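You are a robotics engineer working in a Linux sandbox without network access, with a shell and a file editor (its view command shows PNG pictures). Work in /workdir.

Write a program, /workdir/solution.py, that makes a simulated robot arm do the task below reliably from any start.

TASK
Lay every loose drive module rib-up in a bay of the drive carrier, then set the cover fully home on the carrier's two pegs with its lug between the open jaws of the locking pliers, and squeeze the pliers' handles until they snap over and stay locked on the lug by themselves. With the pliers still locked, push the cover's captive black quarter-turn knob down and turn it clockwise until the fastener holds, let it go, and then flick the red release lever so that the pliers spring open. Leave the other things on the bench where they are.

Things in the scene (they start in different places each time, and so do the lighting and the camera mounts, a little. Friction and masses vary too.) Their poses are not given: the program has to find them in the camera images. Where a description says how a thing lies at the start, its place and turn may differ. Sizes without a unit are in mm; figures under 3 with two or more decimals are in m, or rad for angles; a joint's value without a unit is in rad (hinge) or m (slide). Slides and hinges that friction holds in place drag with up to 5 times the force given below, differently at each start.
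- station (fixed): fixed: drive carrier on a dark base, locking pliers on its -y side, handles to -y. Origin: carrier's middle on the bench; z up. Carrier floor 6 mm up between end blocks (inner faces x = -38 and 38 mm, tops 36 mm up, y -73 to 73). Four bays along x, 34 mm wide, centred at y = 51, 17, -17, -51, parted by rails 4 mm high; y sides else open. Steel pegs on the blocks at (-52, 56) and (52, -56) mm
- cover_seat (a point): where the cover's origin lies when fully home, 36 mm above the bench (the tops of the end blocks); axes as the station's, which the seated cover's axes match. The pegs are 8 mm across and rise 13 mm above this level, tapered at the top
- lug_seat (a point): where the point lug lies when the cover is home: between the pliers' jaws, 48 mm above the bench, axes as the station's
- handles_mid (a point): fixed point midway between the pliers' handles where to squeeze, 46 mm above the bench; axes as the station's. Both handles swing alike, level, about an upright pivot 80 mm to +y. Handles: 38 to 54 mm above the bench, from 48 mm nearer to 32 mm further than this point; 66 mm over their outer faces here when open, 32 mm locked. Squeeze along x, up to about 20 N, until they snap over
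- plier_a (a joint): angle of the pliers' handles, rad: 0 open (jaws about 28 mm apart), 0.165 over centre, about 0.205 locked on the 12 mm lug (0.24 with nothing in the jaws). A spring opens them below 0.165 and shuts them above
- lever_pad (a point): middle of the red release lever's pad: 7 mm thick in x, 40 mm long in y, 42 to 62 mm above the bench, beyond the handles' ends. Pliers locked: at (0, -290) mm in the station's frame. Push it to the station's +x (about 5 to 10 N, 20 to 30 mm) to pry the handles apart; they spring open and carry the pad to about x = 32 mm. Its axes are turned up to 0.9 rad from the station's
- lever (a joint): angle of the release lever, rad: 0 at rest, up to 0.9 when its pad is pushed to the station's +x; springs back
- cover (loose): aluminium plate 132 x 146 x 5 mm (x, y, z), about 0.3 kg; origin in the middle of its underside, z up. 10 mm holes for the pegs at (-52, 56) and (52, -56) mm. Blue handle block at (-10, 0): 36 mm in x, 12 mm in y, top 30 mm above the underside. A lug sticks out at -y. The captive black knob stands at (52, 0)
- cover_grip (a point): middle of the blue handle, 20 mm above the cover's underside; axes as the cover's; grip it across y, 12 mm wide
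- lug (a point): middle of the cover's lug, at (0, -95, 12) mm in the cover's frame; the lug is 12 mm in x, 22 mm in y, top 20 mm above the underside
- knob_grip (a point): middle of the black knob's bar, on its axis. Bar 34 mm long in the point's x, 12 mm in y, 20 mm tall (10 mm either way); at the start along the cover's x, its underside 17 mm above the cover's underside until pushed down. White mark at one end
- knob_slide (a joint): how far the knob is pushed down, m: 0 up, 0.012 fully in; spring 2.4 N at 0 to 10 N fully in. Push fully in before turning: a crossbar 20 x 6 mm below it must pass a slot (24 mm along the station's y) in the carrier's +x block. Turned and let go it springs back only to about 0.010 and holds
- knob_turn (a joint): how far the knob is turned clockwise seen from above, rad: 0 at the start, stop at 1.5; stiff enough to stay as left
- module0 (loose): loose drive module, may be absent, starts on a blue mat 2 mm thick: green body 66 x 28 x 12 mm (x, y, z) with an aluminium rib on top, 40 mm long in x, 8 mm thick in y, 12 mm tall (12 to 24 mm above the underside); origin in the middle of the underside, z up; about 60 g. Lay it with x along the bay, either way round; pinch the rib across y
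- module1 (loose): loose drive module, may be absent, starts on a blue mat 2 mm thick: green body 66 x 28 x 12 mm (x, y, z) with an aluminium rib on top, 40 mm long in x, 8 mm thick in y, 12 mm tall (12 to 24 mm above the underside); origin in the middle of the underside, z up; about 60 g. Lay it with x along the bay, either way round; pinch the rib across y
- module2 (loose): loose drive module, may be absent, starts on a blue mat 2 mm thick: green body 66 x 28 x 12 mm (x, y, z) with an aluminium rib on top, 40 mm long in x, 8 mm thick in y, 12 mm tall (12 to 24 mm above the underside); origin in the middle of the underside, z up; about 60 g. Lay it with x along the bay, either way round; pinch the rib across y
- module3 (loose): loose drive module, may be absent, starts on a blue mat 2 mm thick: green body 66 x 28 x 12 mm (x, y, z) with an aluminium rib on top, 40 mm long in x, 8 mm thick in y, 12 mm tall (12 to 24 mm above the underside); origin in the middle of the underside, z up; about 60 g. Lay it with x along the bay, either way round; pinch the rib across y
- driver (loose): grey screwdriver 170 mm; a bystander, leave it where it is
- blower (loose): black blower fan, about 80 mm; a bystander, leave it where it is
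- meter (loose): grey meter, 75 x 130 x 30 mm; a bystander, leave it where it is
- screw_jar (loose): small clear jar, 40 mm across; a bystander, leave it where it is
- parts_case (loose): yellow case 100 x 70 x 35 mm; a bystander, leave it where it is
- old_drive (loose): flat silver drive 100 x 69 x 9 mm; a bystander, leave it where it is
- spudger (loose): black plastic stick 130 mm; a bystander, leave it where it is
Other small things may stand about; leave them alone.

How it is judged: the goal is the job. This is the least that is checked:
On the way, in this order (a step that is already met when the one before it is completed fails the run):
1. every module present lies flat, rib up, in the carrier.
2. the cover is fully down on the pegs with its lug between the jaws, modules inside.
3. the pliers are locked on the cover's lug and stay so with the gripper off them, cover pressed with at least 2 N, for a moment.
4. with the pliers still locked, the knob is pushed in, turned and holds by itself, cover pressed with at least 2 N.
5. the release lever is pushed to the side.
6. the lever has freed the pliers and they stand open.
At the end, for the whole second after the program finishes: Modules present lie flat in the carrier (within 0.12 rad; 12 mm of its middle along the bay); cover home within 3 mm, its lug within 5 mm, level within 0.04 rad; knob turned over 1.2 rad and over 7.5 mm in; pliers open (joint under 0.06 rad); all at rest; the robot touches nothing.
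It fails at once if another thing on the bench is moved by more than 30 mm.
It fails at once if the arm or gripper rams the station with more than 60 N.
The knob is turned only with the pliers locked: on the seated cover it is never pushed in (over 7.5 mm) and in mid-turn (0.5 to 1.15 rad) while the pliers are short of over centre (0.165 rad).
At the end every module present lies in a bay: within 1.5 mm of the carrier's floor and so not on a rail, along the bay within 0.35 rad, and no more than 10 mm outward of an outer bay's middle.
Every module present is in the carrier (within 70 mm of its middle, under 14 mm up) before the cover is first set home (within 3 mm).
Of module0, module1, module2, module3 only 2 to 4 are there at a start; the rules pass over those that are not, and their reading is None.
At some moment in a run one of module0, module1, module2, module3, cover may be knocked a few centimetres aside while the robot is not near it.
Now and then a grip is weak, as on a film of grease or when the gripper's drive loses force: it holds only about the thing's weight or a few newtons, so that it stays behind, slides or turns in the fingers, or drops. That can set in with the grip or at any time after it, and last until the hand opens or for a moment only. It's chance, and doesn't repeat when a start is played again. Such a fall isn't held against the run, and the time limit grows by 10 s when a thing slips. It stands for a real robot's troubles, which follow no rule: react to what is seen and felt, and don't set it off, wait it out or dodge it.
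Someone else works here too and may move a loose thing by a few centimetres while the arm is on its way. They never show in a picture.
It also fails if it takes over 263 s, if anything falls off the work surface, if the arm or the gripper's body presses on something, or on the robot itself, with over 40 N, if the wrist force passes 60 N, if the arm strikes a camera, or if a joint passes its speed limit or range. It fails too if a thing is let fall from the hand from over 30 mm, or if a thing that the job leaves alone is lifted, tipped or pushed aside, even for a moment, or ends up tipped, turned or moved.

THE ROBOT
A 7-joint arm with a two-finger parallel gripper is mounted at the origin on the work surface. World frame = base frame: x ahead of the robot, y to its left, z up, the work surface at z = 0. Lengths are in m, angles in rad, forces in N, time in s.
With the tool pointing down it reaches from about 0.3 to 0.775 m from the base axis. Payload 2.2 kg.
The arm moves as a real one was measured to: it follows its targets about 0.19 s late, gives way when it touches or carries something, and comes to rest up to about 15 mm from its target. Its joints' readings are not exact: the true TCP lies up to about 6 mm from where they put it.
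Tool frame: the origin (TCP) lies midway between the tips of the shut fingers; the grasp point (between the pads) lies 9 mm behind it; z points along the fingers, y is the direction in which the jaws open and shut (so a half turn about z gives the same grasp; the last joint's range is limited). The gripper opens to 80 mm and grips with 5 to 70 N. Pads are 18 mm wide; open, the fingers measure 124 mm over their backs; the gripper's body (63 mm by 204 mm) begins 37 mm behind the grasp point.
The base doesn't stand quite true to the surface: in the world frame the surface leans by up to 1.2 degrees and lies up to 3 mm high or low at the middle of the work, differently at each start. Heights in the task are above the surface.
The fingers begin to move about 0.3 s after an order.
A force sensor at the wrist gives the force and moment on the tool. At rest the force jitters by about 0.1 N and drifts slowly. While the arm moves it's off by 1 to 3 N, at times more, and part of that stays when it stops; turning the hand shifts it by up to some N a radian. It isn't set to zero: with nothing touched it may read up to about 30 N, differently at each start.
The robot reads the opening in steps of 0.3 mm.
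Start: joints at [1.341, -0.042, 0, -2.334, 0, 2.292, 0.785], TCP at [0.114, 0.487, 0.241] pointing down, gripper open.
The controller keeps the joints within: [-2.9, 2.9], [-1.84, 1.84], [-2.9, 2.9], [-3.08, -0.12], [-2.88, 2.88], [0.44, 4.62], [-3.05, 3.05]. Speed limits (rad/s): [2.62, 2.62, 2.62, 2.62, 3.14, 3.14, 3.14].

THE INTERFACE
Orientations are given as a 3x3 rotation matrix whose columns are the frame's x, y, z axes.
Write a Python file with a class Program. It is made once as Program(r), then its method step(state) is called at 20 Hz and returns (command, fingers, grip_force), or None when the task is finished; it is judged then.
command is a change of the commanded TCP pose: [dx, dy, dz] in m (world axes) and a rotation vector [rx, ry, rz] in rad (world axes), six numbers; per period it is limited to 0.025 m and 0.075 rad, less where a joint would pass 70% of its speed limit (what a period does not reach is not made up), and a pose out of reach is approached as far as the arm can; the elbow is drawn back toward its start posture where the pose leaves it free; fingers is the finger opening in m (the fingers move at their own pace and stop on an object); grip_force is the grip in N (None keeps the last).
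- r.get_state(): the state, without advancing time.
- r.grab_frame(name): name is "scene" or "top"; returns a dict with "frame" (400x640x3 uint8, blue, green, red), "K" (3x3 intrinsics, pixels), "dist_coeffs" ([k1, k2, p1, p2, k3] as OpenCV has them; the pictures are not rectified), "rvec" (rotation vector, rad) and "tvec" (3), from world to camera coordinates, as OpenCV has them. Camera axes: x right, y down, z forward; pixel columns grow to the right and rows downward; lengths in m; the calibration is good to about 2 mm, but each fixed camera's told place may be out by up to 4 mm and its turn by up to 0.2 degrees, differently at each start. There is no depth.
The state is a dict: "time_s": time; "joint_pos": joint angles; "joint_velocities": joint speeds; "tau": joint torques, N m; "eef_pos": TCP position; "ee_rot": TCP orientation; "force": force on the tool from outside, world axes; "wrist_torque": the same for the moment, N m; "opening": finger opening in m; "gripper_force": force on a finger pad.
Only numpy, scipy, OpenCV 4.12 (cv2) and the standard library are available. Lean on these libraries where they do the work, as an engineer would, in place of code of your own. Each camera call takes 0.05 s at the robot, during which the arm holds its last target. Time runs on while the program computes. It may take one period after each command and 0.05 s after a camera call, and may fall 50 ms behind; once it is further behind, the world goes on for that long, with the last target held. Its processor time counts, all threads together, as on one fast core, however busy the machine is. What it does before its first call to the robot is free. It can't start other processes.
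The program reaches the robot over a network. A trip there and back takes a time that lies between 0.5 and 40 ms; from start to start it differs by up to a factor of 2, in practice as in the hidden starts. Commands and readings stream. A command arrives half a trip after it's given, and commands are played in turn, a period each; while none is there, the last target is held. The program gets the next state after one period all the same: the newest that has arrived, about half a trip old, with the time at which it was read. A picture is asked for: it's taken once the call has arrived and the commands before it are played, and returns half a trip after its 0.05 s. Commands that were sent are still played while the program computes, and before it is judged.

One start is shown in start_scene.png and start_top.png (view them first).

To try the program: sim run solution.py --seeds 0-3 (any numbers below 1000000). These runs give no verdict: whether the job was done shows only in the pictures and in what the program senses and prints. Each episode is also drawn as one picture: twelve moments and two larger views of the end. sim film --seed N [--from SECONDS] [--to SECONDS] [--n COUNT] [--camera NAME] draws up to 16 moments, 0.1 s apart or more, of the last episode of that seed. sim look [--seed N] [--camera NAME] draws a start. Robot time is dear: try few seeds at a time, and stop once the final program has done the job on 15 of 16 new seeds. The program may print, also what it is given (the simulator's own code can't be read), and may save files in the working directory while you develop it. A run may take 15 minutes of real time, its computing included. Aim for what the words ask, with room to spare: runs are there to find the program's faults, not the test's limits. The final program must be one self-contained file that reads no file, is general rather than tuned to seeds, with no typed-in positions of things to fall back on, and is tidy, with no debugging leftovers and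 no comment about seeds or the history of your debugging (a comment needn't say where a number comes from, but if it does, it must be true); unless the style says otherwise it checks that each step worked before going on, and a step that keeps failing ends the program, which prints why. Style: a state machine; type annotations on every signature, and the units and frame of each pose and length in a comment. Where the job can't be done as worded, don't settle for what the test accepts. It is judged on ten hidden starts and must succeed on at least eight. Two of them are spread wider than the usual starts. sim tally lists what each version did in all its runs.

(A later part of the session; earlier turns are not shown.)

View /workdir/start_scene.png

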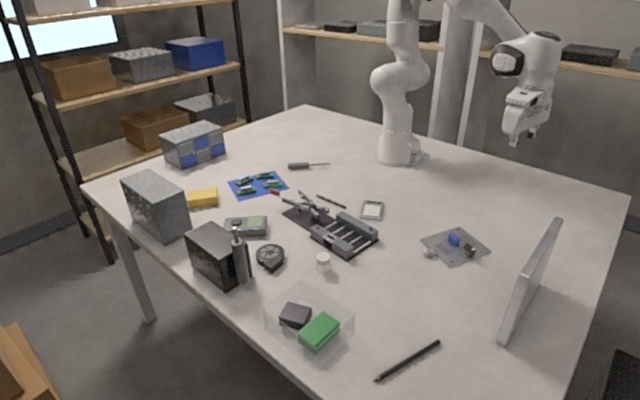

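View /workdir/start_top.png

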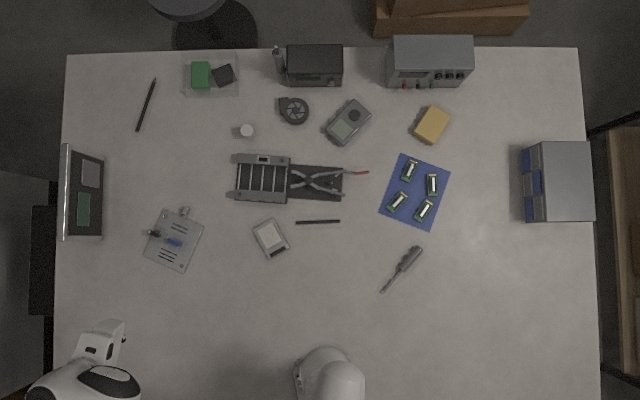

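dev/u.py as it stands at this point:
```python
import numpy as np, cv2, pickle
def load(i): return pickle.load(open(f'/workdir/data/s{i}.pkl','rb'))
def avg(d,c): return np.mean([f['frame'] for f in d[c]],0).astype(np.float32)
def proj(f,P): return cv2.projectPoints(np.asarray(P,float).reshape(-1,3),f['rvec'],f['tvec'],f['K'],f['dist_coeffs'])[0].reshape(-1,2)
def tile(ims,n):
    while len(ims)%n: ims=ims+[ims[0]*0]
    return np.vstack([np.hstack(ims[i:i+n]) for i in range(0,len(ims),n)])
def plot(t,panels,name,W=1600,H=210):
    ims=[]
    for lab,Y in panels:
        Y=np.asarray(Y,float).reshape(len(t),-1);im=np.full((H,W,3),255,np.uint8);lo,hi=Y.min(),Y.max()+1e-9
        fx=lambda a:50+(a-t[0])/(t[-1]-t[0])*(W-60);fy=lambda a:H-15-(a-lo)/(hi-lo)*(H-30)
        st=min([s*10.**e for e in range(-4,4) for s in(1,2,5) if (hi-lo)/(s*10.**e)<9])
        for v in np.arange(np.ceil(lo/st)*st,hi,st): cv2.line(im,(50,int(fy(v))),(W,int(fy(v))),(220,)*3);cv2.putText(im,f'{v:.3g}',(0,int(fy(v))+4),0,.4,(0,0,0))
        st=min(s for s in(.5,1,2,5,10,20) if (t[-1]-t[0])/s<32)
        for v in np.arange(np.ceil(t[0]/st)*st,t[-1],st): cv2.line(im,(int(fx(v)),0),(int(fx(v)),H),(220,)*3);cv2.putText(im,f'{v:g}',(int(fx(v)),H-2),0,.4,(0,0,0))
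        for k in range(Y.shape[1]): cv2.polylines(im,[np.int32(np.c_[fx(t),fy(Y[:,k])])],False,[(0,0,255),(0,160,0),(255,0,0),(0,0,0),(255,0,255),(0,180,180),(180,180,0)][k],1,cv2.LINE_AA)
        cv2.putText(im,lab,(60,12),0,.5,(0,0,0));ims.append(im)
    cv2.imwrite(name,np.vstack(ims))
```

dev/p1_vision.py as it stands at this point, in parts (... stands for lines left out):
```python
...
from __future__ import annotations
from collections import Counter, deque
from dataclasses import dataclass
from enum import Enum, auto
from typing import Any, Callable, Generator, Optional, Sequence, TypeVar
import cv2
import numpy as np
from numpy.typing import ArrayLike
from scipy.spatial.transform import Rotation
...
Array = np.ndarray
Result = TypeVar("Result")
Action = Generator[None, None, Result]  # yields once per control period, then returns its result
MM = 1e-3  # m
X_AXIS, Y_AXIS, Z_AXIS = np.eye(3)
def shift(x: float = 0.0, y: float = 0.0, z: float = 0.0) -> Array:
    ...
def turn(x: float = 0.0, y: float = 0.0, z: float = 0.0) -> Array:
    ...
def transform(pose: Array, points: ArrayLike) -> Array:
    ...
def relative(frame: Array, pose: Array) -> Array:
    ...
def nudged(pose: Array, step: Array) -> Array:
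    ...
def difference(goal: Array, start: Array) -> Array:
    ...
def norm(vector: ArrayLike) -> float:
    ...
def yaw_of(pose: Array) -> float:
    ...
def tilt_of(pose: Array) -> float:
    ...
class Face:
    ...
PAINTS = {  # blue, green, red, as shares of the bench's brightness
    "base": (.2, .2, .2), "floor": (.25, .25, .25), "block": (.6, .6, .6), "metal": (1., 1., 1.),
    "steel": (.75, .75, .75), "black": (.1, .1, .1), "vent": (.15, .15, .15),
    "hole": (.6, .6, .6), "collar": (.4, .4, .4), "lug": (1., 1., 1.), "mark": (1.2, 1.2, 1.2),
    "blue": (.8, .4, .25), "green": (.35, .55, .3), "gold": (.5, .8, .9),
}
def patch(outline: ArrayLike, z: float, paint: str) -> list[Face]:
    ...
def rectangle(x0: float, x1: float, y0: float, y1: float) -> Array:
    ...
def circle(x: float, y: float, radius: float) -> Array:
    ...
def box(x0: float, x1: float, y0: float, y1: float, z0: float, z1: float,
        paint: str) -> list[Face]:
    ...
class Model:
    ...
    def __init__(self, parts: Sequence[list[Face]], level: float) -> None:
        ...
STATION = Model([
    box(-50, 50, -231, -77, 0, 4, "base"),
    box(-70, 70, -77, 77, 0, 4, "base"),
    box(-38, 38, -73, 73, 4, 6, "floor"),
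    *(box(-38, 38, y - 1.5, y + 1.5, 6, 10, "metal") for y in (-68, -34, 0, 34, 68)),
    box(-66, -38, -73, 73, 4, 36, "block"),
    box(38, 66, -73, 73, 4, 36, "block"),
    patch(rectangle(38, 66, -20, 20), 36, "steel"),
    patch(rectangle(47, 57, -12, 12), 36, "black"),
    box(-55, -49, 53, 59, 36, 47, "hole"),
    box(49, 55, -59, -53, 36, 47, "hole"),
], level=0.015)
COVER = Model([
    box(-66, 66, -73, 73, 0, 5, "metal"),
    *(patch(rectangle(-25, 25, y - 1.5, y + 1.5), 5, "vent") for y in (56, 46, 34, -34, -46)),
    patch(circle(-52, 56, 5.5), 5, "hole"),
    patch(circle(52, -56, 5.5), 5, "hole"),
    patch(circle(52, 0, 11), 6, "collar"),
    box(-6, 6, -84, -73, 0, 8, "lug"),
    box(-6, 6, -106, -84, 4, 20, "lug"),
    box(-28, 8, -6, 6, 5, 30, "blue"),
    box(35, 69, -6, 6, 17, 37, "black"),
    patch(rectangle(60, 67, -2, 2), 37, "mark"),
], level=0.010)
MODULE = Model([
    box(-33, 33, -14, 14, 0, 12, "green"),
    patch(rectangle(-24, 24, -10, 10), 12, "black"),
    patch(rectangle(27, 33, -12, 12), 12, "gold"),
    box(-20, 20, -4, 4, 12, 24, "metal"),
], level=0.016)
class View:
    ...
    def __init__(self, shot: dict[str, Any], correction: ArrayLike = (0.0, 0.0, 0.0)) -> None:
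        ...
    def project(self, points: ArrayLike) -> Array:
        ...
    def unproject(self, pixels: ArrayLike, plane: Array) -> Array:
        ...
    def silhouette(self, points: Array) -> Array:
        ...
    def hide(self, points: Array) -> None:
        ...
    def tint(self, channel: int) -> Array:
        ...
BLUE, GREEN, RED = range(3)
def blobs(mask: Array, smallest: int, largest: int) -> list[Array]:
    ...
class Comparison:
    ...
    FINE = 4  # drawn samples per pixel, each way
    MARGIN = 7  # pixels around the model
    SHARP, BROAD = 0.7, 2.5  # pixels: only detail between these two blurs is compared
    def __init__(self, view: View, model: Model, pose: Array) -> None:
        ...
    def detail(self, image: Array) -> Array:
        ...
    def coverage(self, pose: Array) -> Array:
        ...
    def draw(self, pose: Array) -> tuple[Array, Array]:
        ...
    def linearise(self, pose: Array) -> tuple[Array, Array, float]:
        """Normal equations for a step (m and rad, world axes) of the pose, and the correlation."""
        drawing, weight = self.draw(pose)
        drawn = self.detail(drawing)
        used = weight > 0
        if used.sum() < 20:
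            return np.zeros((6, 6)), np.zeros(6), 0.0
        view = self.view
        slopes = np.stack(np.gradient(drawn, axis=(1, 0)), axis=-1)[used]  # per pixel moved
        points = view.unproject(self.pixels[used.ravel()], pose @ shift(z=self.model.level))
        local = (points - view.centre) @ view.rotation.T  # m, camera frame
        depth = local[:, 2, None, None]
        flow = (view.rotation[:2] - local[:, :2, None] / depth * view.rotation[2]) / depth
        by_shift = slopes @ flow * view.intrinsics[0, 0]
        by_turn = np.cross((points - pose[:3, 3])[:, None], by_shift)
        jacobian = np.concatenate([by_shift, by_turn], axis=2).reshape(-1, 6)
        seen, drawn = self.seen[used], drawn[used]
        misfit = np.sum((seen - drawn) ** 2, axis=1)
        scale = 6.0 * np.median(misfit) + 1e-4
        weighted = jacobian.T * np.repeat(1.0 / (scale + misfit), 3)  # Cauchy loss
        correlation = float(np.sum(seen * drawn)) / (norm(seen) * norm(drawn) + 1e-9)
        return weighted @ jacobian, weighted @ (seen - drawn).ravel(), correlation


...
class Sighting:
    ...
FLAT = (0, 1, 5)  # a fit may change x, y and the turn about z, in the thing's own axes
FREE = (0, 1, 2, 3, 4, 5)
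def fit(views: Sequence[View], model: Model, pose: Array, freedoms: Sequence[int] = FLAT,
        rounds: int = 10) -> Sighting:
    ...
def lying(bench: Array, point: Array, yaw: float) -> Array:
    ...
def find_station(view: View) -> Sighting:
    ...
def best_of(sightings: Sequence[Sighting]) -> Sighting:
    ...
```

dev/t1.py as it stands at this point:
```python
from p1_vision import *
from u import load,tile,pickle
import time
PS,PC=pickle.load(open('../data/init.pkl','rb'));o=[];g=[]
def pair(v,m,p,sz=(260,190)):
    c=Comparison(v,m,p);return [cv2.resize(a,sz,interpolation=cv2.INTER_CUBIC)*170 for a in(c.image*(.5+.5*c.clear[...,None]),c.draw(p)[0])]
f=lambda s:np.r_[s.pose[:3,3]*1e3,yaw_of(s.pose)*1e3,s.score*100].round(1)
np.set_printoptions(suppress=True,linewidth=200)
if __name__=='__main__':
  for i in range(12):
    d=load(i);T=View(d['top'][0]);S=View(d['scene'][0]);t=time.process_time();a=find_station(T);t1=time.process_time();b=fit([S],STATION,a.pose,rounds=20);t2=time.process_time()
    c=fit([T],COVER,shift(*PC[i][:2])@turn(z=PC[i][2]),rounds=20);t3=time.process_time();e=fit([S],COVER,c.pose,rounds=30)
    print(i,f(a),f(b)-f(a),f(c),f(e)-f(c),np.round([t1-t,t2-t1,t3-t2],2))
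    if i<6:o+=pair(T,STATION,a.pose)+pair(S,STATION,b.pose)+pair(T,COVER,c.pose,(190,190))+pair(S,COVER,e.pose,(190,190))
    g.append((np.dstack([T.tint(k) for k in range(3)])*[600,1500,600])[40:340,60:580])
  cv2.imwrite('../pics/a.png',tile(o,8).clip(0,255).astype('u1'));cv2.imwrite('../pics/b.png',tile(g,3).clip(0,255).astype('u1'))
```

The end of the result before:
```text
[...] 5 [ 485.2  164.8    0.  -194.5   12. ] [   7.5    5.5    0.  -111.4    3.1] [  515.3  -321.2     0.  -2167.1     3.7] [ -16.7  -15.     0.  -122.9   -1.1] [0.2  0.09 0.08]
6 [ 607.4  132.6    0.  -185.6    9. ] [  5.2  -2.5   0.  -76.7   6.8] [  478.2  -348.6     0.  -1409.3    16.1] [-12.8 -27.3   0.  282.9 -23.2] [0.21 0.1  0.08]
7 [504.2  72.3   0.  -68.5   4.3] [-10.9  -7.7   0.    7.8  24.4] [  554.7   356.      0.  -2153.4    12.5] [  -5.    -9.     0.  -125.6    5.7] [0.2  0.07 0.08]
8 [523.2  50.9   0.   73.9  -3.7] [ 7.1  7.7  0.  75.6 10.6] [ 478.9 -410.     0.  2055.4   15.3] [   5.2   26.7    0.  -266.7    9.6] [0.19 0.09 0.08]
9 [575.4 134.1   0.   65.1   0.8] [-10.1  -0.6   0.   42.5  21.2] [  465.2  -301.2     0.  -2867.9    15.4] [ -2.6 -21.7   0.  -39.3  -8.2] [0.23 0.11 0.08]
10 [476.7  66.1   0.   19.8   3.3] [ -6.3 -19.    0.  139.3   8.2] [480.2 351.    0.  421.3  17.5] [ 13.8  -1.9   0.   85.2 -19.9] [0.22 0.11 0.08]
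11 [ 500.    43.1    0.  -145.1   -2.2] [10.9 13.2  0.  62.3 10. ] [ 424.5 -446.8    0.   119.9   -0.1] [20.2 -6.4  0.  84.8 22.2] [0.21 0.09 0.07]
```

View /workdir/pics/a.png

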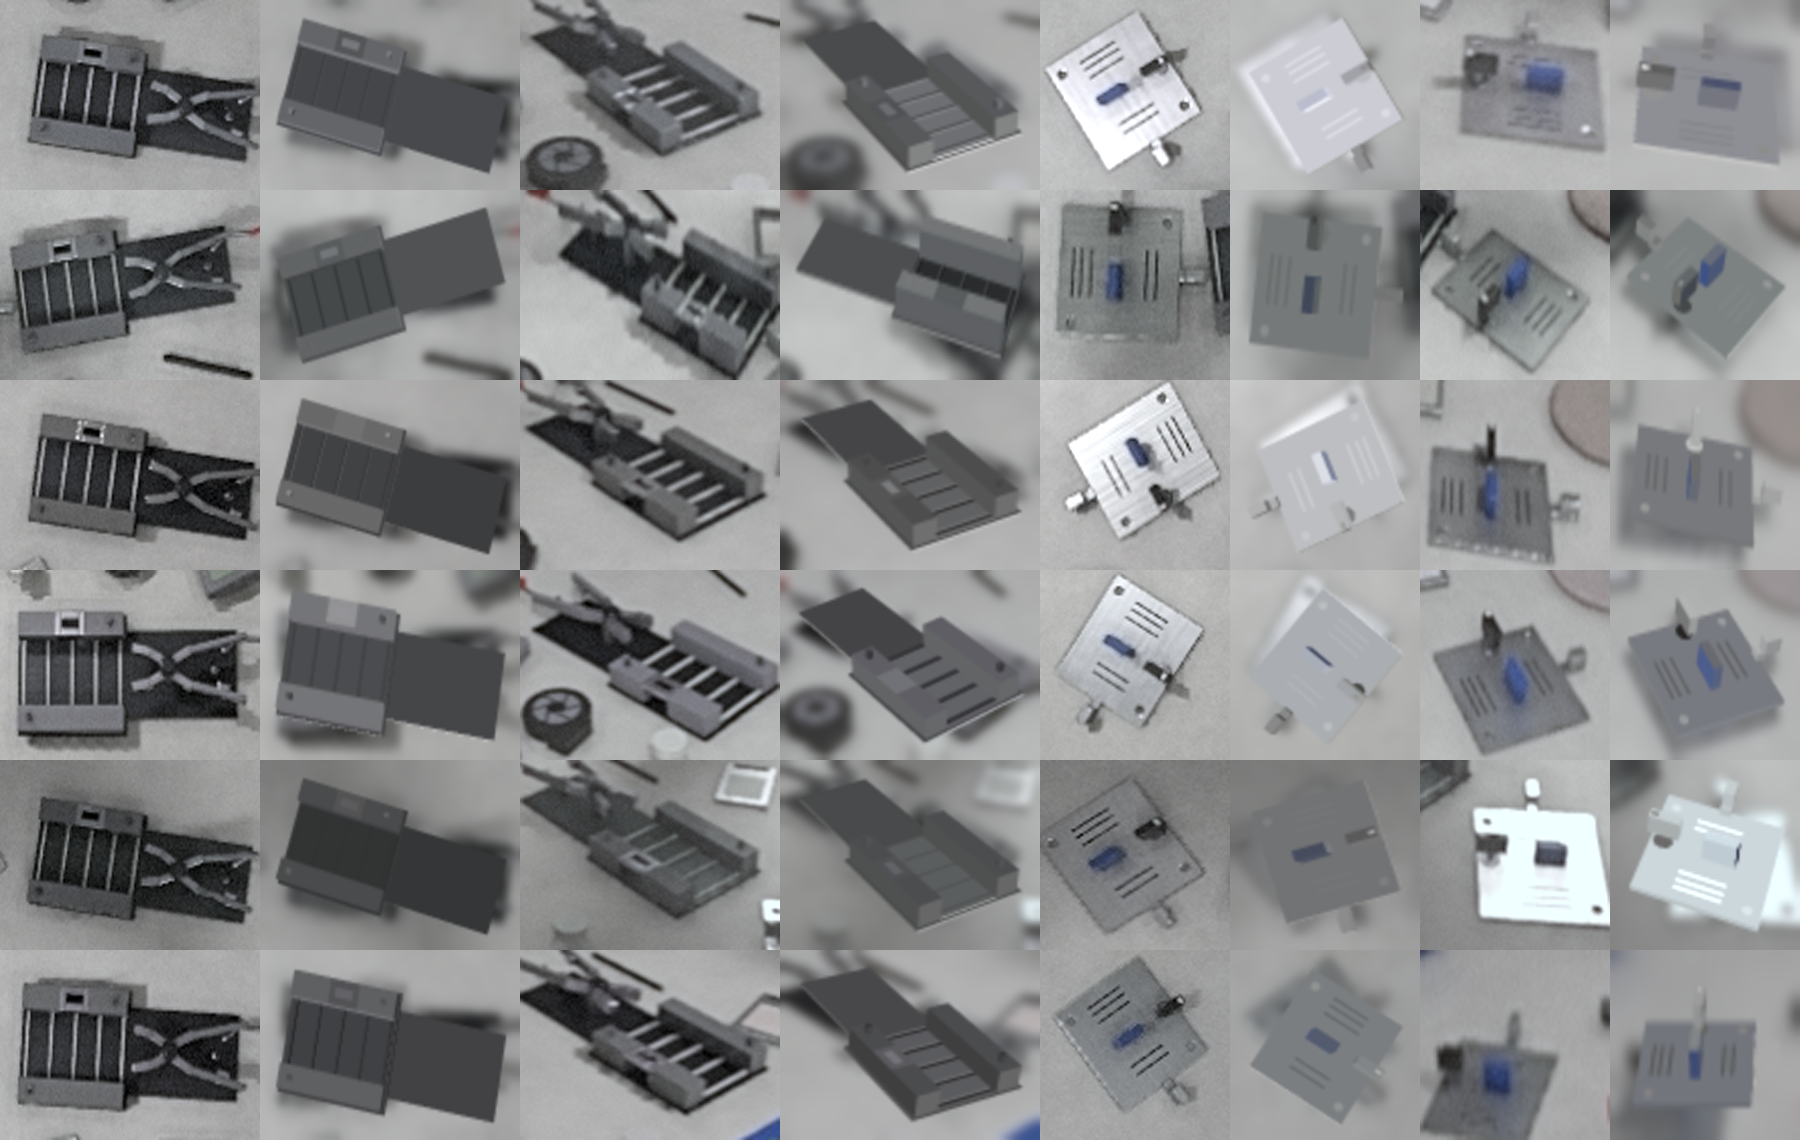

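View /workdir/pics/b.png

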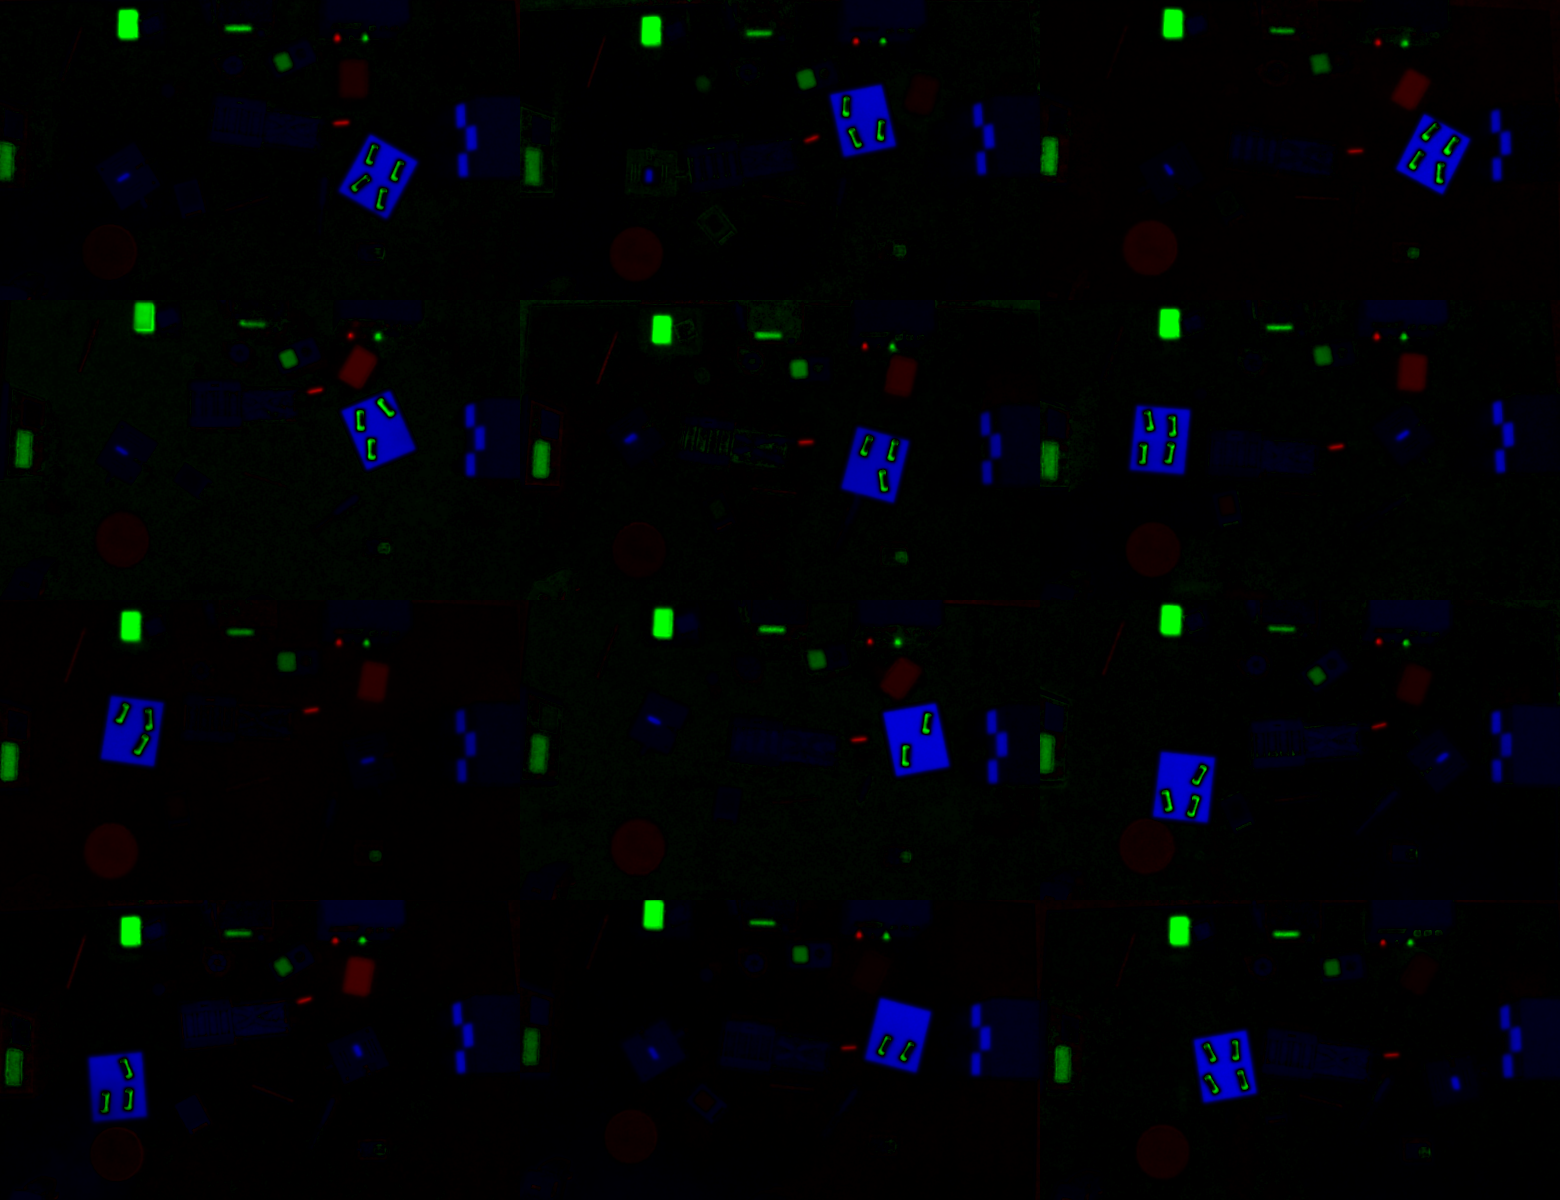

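```bash
cd /workdir/dev; sed -i 's/weighted @ (seen - drawn).ravel()/weighted @ (drawn - seen).ravel()/' p1_vision.py
cat >> p1_vision.py <<'E'


def search(view: View, model: Model, poses: Sequence[Array], spread: ArrayLike,
           count: int = 1) -> list[Array]:
    """Slide drawings of a model at world poses by up to spread pixels; the best world poses."""
    spread = np.broadcast_to(spread, 2).astype(int)
    maps = []
    for pose in poses:
        comparison = Comparison(view, model, pose)
        size = np.array(comparison.clear.shape[::-1])
        region = cv2.getRectSubPix(view.image, (size + 2 * spread).tolist(),
                                   (comparison.low + (size - 1) / 2).tolist())
        colours = model.colours.copy()
        colours[0] = np.median(region[::2, ::2], axis=(0, 1))
        template = comparison.detail(comparison.coverage(pose) @ colours)
        maps.append(cv2.matchTemplate(comparison.detail(np.minimum(region, 1.3)),
                                      template / (norm(template) + 1e-9), cv2.TM_CCORR))
    scores, choices = np.max(maps, axis=0), np.argmax(maps, axis=0)
    found = []
    for _ in range(count):
        peak = cv2.minMaxLoc(scores)[3]
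        pose = poses[choices[peak[::-1]]]
        plane = pose @ shift(z=model.level)
        moved = view.unproject(view.project(plane[:3, 3]) + peak - spread, plane)[0]
        found.append(shift(*(moved - plane[:3, 3])) @ pose)
        cv2.circle(scores, peak, 7, -1.0, cv2.FILLED)
    return found


def within_reach(point: Array) -> bool:
    """Whether the arm can get at a world point (m) on the bench from above."""
    return 0.26 < norm(point[:2]) < 0.79 and point[0] > 0.1


def mean_tint(view: View, tint: Array, points: Array) -> float:
    """Mean of a tint map over the silhouette of world points (m)."""
    return cv2.mean(np.maximum(tint, 0.0), view.silhouette(points))[0]


def find_modules(view: View, bench: Array) -> list[Sighting]:
    """All rib-up modules in the top view, best first, taken to lie on the bench (world pose)."""
    green = view.tint(GREEN)
    resting = bench @ shift(z=0.002)
    candidates = []
    for pixels in blobs(cv2.dilate((green > 0.04).astype(np.uint8), np.ones((5, 5))), 90, 4000):
        low, high = pixels.min(0), pixels.max(0)
        middle = view.unproject((low + high) / 2, resting)[0]  # m, world
        if not within_reach(middle):
            continue
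        poses = [lying(bench, middle, yaw) for yaw in np.arange(0.0, np.pi, np.pi / 16)]
        for pose in search(view, MODULE, poses, (high - low) / 2 + 2, 1 + len(pixels) // 220):
            first = fit([view], MODULE, pose, rounds=6)
            candidates.append(best_of([first, fit([view], MODULE, first.pose @ turn(z=np.pi),
                                                  rounds=4)]))
    modules: list[Sighting] = []
    for each in sorted(candidates, key=lambda sighting: -sighting.score):
        offsets = [np.abs(relative(other.pose, each.pose)[:2, 3]) for other in modules]  # m
        if (each.score > 0.6 and not any(np.all(offset < (0.042, 0.023)) for offset in offsets)
                and mean_tint(view, green, transform(each.pose, MODULE.corners)) > 0.012):
            modules.append(each)
    return modules


HANDLE = shift(-0.010, 0.0, 0.020)  # m, cover frame: middle of the blue handle


def find_cover(view: View, bench: Array) -> Sighting:
    """The cover in the top view, taken to lie on the xy plane of bench (world pose)."""
    candidates = []
    for pixels in blobs(view.tint(BLUE) > 0.1, 20, 220):
        handle = view.unproject(pixels.mean(0), bench @ HANDLE)[0]  # m, world
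        if within_reach(handle):
            poses = [lying(bench, handle, yaw) @ np.linalg.inv(HANDLE)
                     for yaw in np.arange(0.0, 2 * np.pi, np.pi / 24)]
            candidates.append(fit([view], COVER, search(view, COVER, poses, 3)[0], rounds=15))
    return best_of(candidates)
E
sed -i 's/c=fit(\[T\],COVER,shift(\*PC\[i\]\[:2\])@turn(z=PC\[i\]\[2\]),rounds=20)/c=find_cover(T,np.eye(4))/; s/    g.append.*/    t=time.process_time();M=find_modules(T,np.eye(4));print("    ",[f(m)[[0,1,3,4]] for m in M],round(time.process_time()-t,2))\n    for m in M:g+=pair(T,MODULE,m.pose,(130,160))/; s/tile(g,3)/tile(g,12)/' t1.py; export OMP_NUM_THREADS=1; python3 t1.py
```

View /workdir/pics/a.png

View /workdir/pics/b.png

```text
0 [ 580.5   45.3    0.  -149.2   78.5] [-14.3  -8.    0.    6.6  10.3] [ 430.2  359.9    0.  -999.9   91. ] [-19.   -8.3   0.   10.8 -15.9] [0.22 0.09 0.23]
     [array([ 404.7, -299.9, -903.6,   94.1]), array([ 438.7, -405.6, -431.9,   93.8]), array([ 360.2, -358.5, -240.2,   93. ]), array([ 485.7, -334.5, -382.8,   92.6]), array([  773.7,   -72.4, -1142.4,    79.9])] 0.32
1 [455.1 183.4   0.  132.7  78.1] [ 7.8 -3.1  0.   3.4  6.2] [442.7 370.6   0.  -59.5  80. ] [  9.8   0.4   0.    7.1 -12.1] [0.2  0.09 0.2 ]
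     [array([  531. ,  -223.3, -2744.2,    93.5]), array([ 551.4, -298.5, -106.2,   92.8]), array([ 621.9, -200.3,  -69.5,   92.3]), array([  692.6,   -66.9, -2883.6,    82.2])] 0.19
2 [ 502.2  115.3    0.  -124.2   81.9] [-2.7  4.1  0.  15.   4.5] [  431.4   353.4     0.  -2582.9    84.8] [-4.8  1.4  0.  15.  -7.9] [0.16 0.06 0.2 ]
     [array([ 478.8, -356.3, -588.1,   90.3]), array([  781. ,   -67.2, -1364.9,    84.2]), array([ 442.6, -427.4, 3047. ,   83.3]), array([ 566.3, -403.1, -792.2,   82.9]), array([ 528. , -464.2, 2523.7,   73.4])] 0.27
3 [607.9 142.3   0.   30.2  78.4] [-1.   0.9  0.  -0.3 10.6] [  463.6   400.2     0.  -2097.8    88. ] [ 4.3  4.2  0.  -4.6  0.5] [0.15 0.04 0.17]
     [array([ 573.6, -278.7,   40.7,   88.3]), array([ 612.2, -351. ,  725.4,   88.3]), array([ 489.8, -310.5,   -1.2,   88. ]), array([  729.9,   -49.8, -2724.6,    74.6])] 0.2
4 [ 528.6  215.     0.  -130.3   76.7] [-3.1 -2.1  0.   3.5  6.7] [ 538.3  429.7    0.  -931.7   84.1] [-4.9 -1.5  0.   2.2  3.3] [0.18 0.05 0.45]
     [array([ 520. , -248.2, -378.6,   95.4]), array([ 418.7, -296.7,  118.3,   92.7]), array([ 507.8, -325.2, -270. ,   83.3]), array([  736.9,   -31.2, -3081.1,    76. ])] 0.22
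5 [480.3 172.    0.  -71.2  79.6] [-2.5 -5.4  0.  12.4  6.2] [ 531.1 -314.4    0.  -971.3   79.5] [10.8  5.3  0.  14.1 14. ] [0.18 0.06 0.25]
     [array([ 484.2,  360.4, -183.6,   94.7]), array([483.9, 437.6, -45.5,  92.3]), array([563.1, 352.6,  40.8,  92.1]), array([579.9, 421.2, 204.6,  90.7])] 0.25
6 [590.7 125.6   0.  -36.2  76.7] [ 3.4 -1.1  0.   1.3 12.1] [  478.9  -333.8     0.  -1312.     78.6] [  1.7  -2.2   0.  -25.7   7. ] [0.18 0.07 0.43]
     [array([ 604.5,  380.5, -438.3,   91.6]), array([  589.6,   303.3, -3066.3,    91.4]), array([ 514.8,  323.5, 2659. ,   90.9]), array([  751.3,   -74.3, -3118.9,    75.3])] 0.2
7 [517.9  76.9   0.  -81.4  78. ] [-4.9 -1.6  0.  12.2 11.7] [  568.3   363.      0.  -1976.9    79.1] [-7.9 -0.9  0.   8.5  6.7] [0.14 0.05 0.19]
     [array([ 490.2, -349.6,  -29.9,   90.7]), array([ 584.4, -410.9, 2987.4,   89.7]), array([  749.9,   -73.7, -2934.1,    89. ])] 0.14
8 [511.5  39.7   0.   84.7  72.2] [  3.3   3.    0.  -11.5  -0.9] [ 478.4 -426.2    0.  2266.9   71.6] [  0.9   3.7   0.  -30.9  12.6] [0.14 0.03 0.39]
     [array([343. , 351. , 246.5,  92.6]), array([ 419.8,  261.1, 2681.1,   91.3]), array([ 330.8,  274.9, 2862.7,   90.7]), array([  706.8,   -43.8, -2483.1,    79.3])] 0.18
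9 [584.4 140.1   0.   80.   76.8] [-1.9  4.8  0.  -4.4  9.9] [  486.7  -294.9     0.  -2762.8    76.6] [-0.9  8.1  0.   5.3 13. ] [0.14 0.07 0.19]
     [array([373. , 370.5, -86.3,  95.7]), array([365.9, 438.8, -96.8,  94. ]), array([461.7, 376.5, 355.6,  93.5]), array([ 766.8,  -71.5, 2095.5,   79.5])] 0.2
10 [ 484.3   72.8    0.  -110.    79.7] [-0.3  1.8  0.  10.1  7.5] [465.  348.4   0.  547.6  71.8] [-1.3  2.1  0.   6.9  4.8] [0.16 0.06 0.23]
     [array([ 480.6, -391.5, -515.4,   94.7]), array([ 496.8, -325. , -447.5,   94.2]), array([746.3, -54. ,  26.3,  81.8])] 0.14
11 [ 486.8   34.7    0.  -139.8   73.6] [  5.7   1.3   0.  -12.4   2.4] [ 408.9 -438.8    0.   187.7   79.8] [  5.6   0.6   0.  -16.2   8.3] [0.14 0.04 0.2 ]
     [array([400.9, 260.1, 548. ,  91.5]), array([412. , 170.7, 287. ,  91.2]), array([498.9, 192.5,  52.8,  90.6]), array([  493.5,   267.3, -2683.8,    89.2]), array([  731.1,   -71.4, -3063.7,    79.7])] 0.26
```

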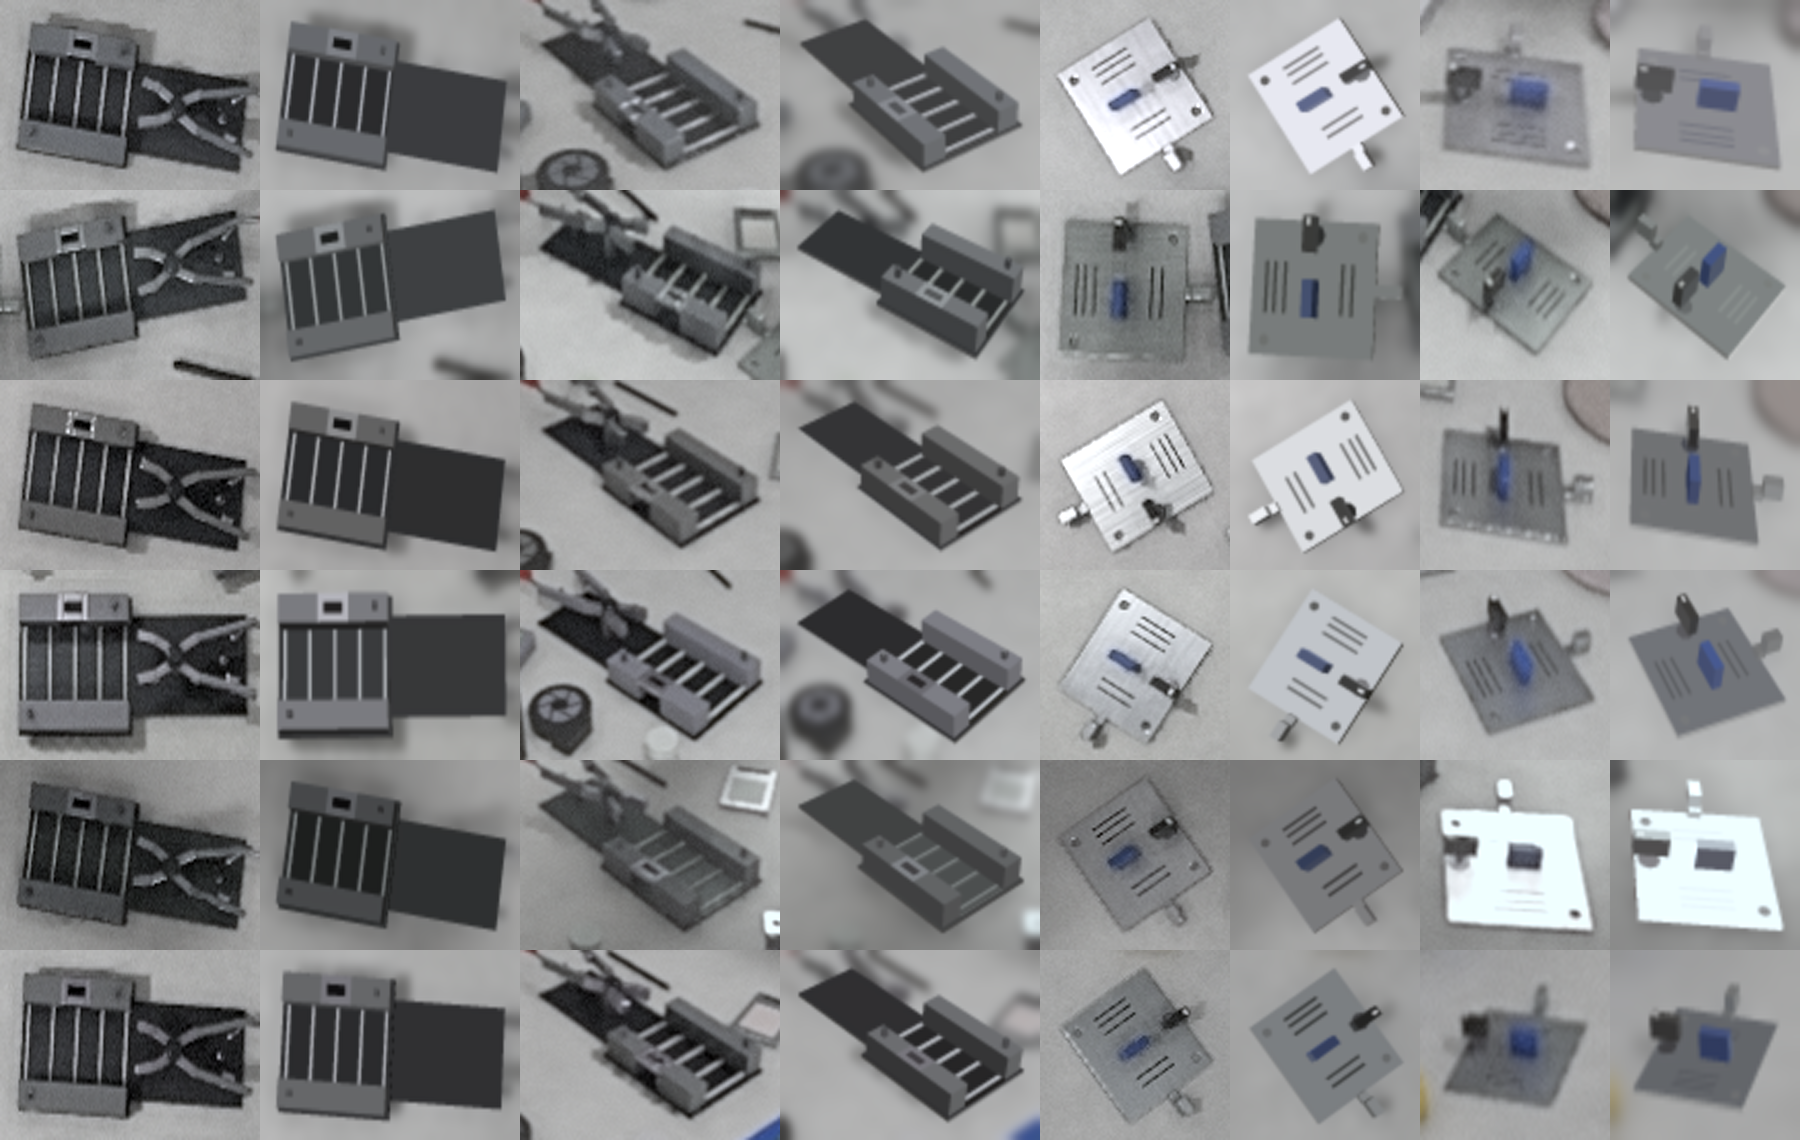

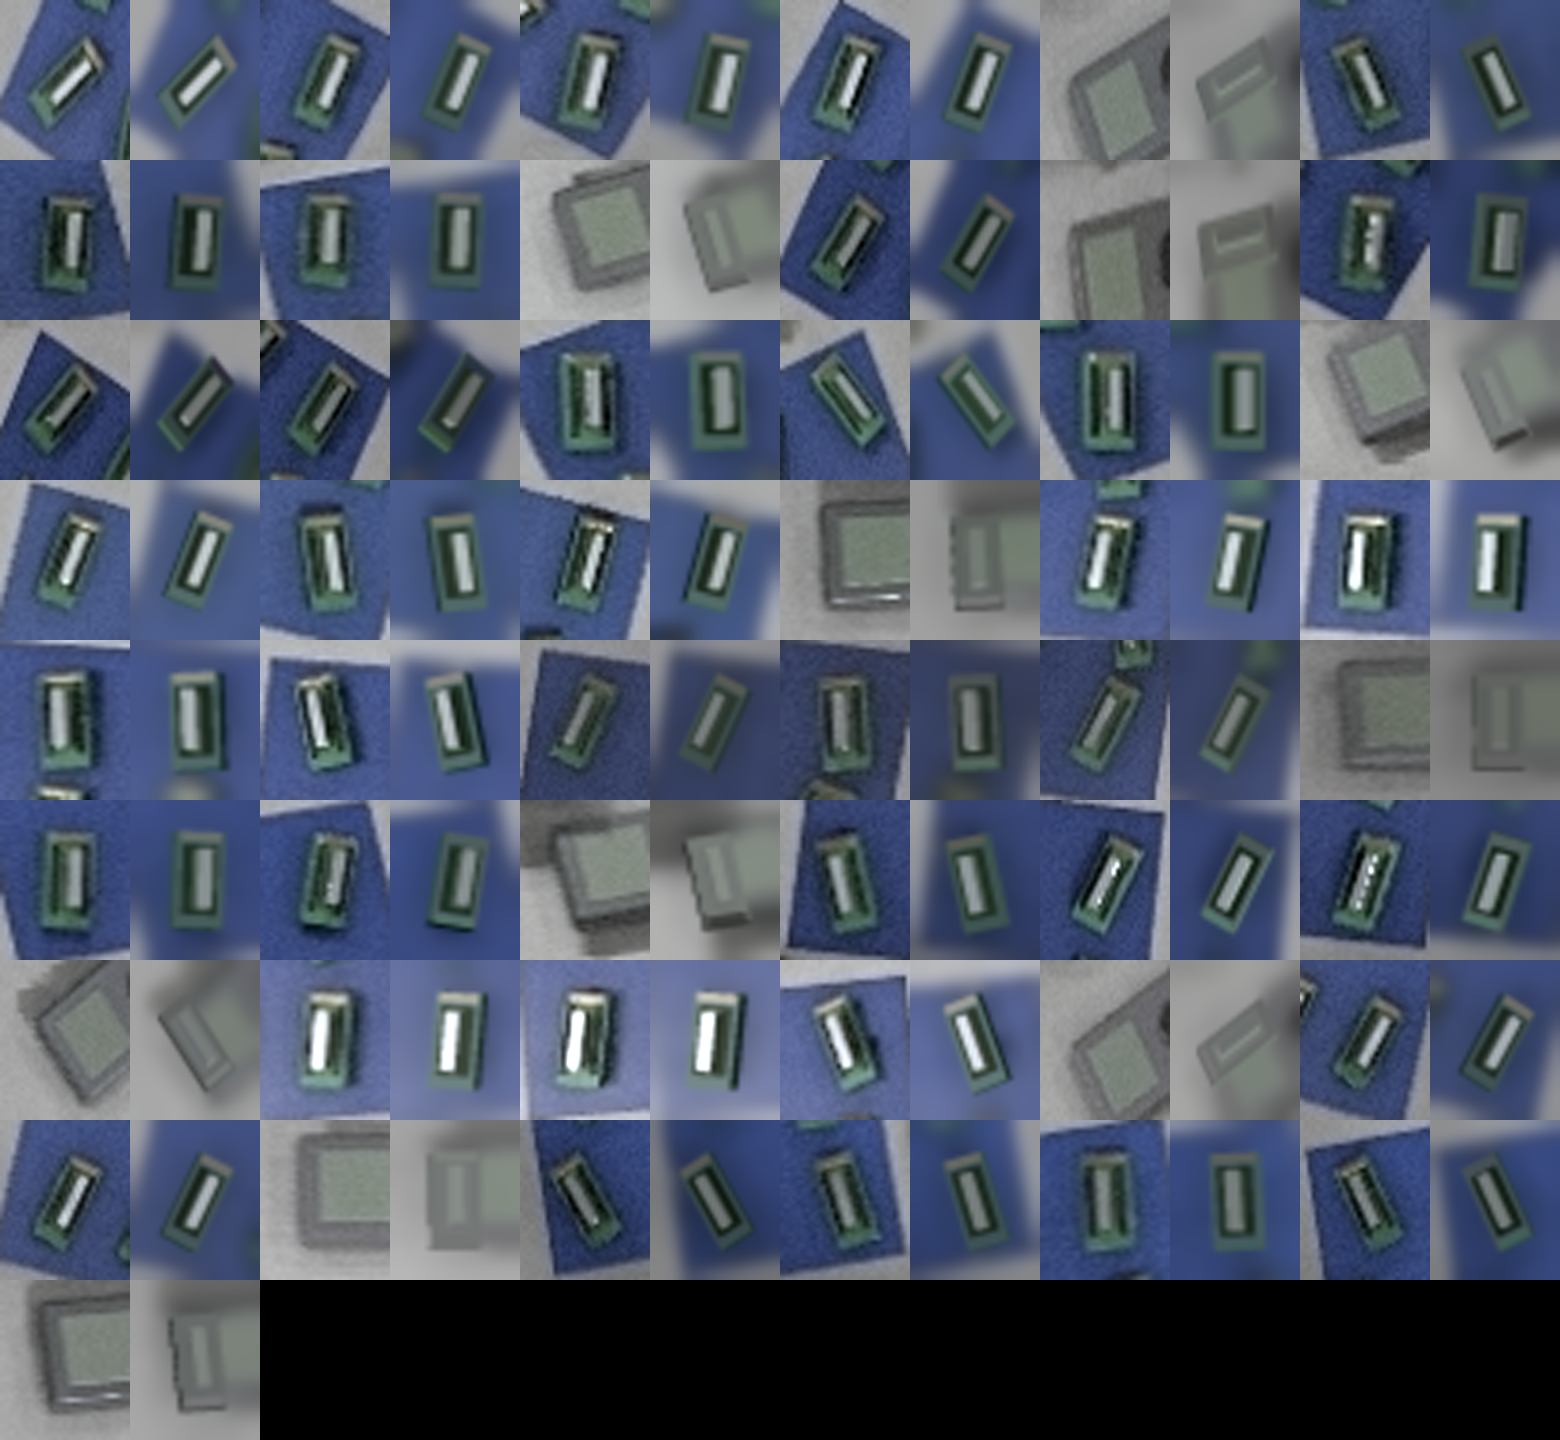

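```bash
cd /workdir/dev; cat > opt.py <<'E'
from p1_vision import *
from u import load
from multiprocessing import Pool
np.set_printoptions(suppress=True,linewidth=200)
def st(p):
    return Model([box(-p[0],p[0],-p[1],-p[3],0,p[4],"base"),box(-p[2],p[2],-p[3],p[3],0,p[4],"base"),box(-38,38,-73,73,4,6,"floor"),
    *(box(-38,38,y-p[5],y+p[5],6,10,"metal") for y in(-68,-34,0,34,68)),box(-p[6],-38,-73,73,4,36,"block"),box(38,p[6],-73,73,4,36,"block"),
    patch(rectangle(38,p[6],-p[7],p[7]),36,"steel"),patch(rectangle(52-p[8],52+p[8],-12,12),36,"black"),box(-55,-49,53,59,36,47,"hole"),box(49,55,-59,-53,36,47,"hole")],.015)
def cv(p):
    return Model([box(-66,66,-73,73,0,5,"metal"),*(patch(rectangle(p[0],p[1],y-p[2],y+p[2]),5,"vent") for y in p[3:8]),patch(circle(-52,56,p[8]),5,"hole"),patch(circle(52,-56,p[8]),5,"hole"),
    patch(circle(52,0,p[9]),6,"collar"),box(-6,6,-84,-73,0,p[10],"lug"),box(-6,6,-106,-84,p[11],20,"lug"),box(-28,8,-6,6,5,30,"blue"),box(35,69,-6,6,17,37,"black"),patch(rectangle(p[12],p[13],-2,2),37,"mark")],.01)
def md(p):
    return Model([box(-33,33,-14,14,0,12,"green"),patch(rectangle(p[0],p[1],-p[2],p[2]),12,"black"),patch(rectangle(p[3],p[4],-p[5],p[5]),12,"gold"),box(-20,20,-4,4,12,24,"metal")],.016)
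D={st:[],cv:[],md:[]}
for i in range(12):
    d=load(i)
    for c in('top','scene'):d[c][0]['frame']=np.mean([f['frame'] for f in d[c]],0).astype('u1')
    T=View(d['top'][0]);S=View(d['scene'][0]);a=find_station(T).pose;c=find_cover(T,np.eye(4)).pose
    D[st]+=[(T,a),(S,fit([S],STATION,a,rounds=25).pose)];D[cv]+=[(T,c),(S,fit([S],COVER,c,rounds=30).pose)]
    D[md]+=[(T,m.pose@turn(z=np.pi*(m.pose[0,0]<0))) for m in find_modules(T,np.eye(4)) if m.pose[0,3]<.68]
def sc(a):
    m=a[0](a[1]);return np.mean([fit([v],m,p,rounds=3).score for v,p in D[a[0]]])
pl=Pool(4)
for f,p in[(md,[-22,25,10,27,33,12]),(cv,[-25,25,1.5,56,46,34,-34,-46,5.5,11,8,4,60,67]),(st,[50,231,70,77,4,1.5,66,20,5])]:
    p=np.array(p,float)
    for h in(.8,.4):
        for k in range(len(p)):
            c=[p+np.eye(len(p))[k]*h*j for j in(-2,-1,0,1,2)];s=pl.map(sc,[(f,x) for x in c]);p=c[np.argmax(s)]
        print(p,max(s))
E
export OMP_NUM_THREADS=1; time python3 opt.py
```

```text
[-21.2  23.4  11.6  25.4  31.4  10.4] 0.9332181116290749
[-22.   23.8  11.6  25.4  30.6  10.4] 0.9354378185711074
[-26.6  23.4   1.5  56.   46.   34.  -34.  -46.    5.5  12.6   6.4   2.4  61.6  67. ] 0.8263229952699535
[-26.6  23.4   1.1  56.4  46.4  34.  -34.  -46.    5.1  13.4   5.6   1.6  60.8  67.4] 0.8282243695948451
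[ 50.  232.6  68.4  77.    3.2   2.3  66.   19.2   4.2] 0.8217984170404563
[ 50.  232.6  67.6  77.4   3.2   2.3  66.   19.6   4.2] 0.8227416342556179

real	0m34.069s
user	1m10.013s
sys	0m0.690s
```

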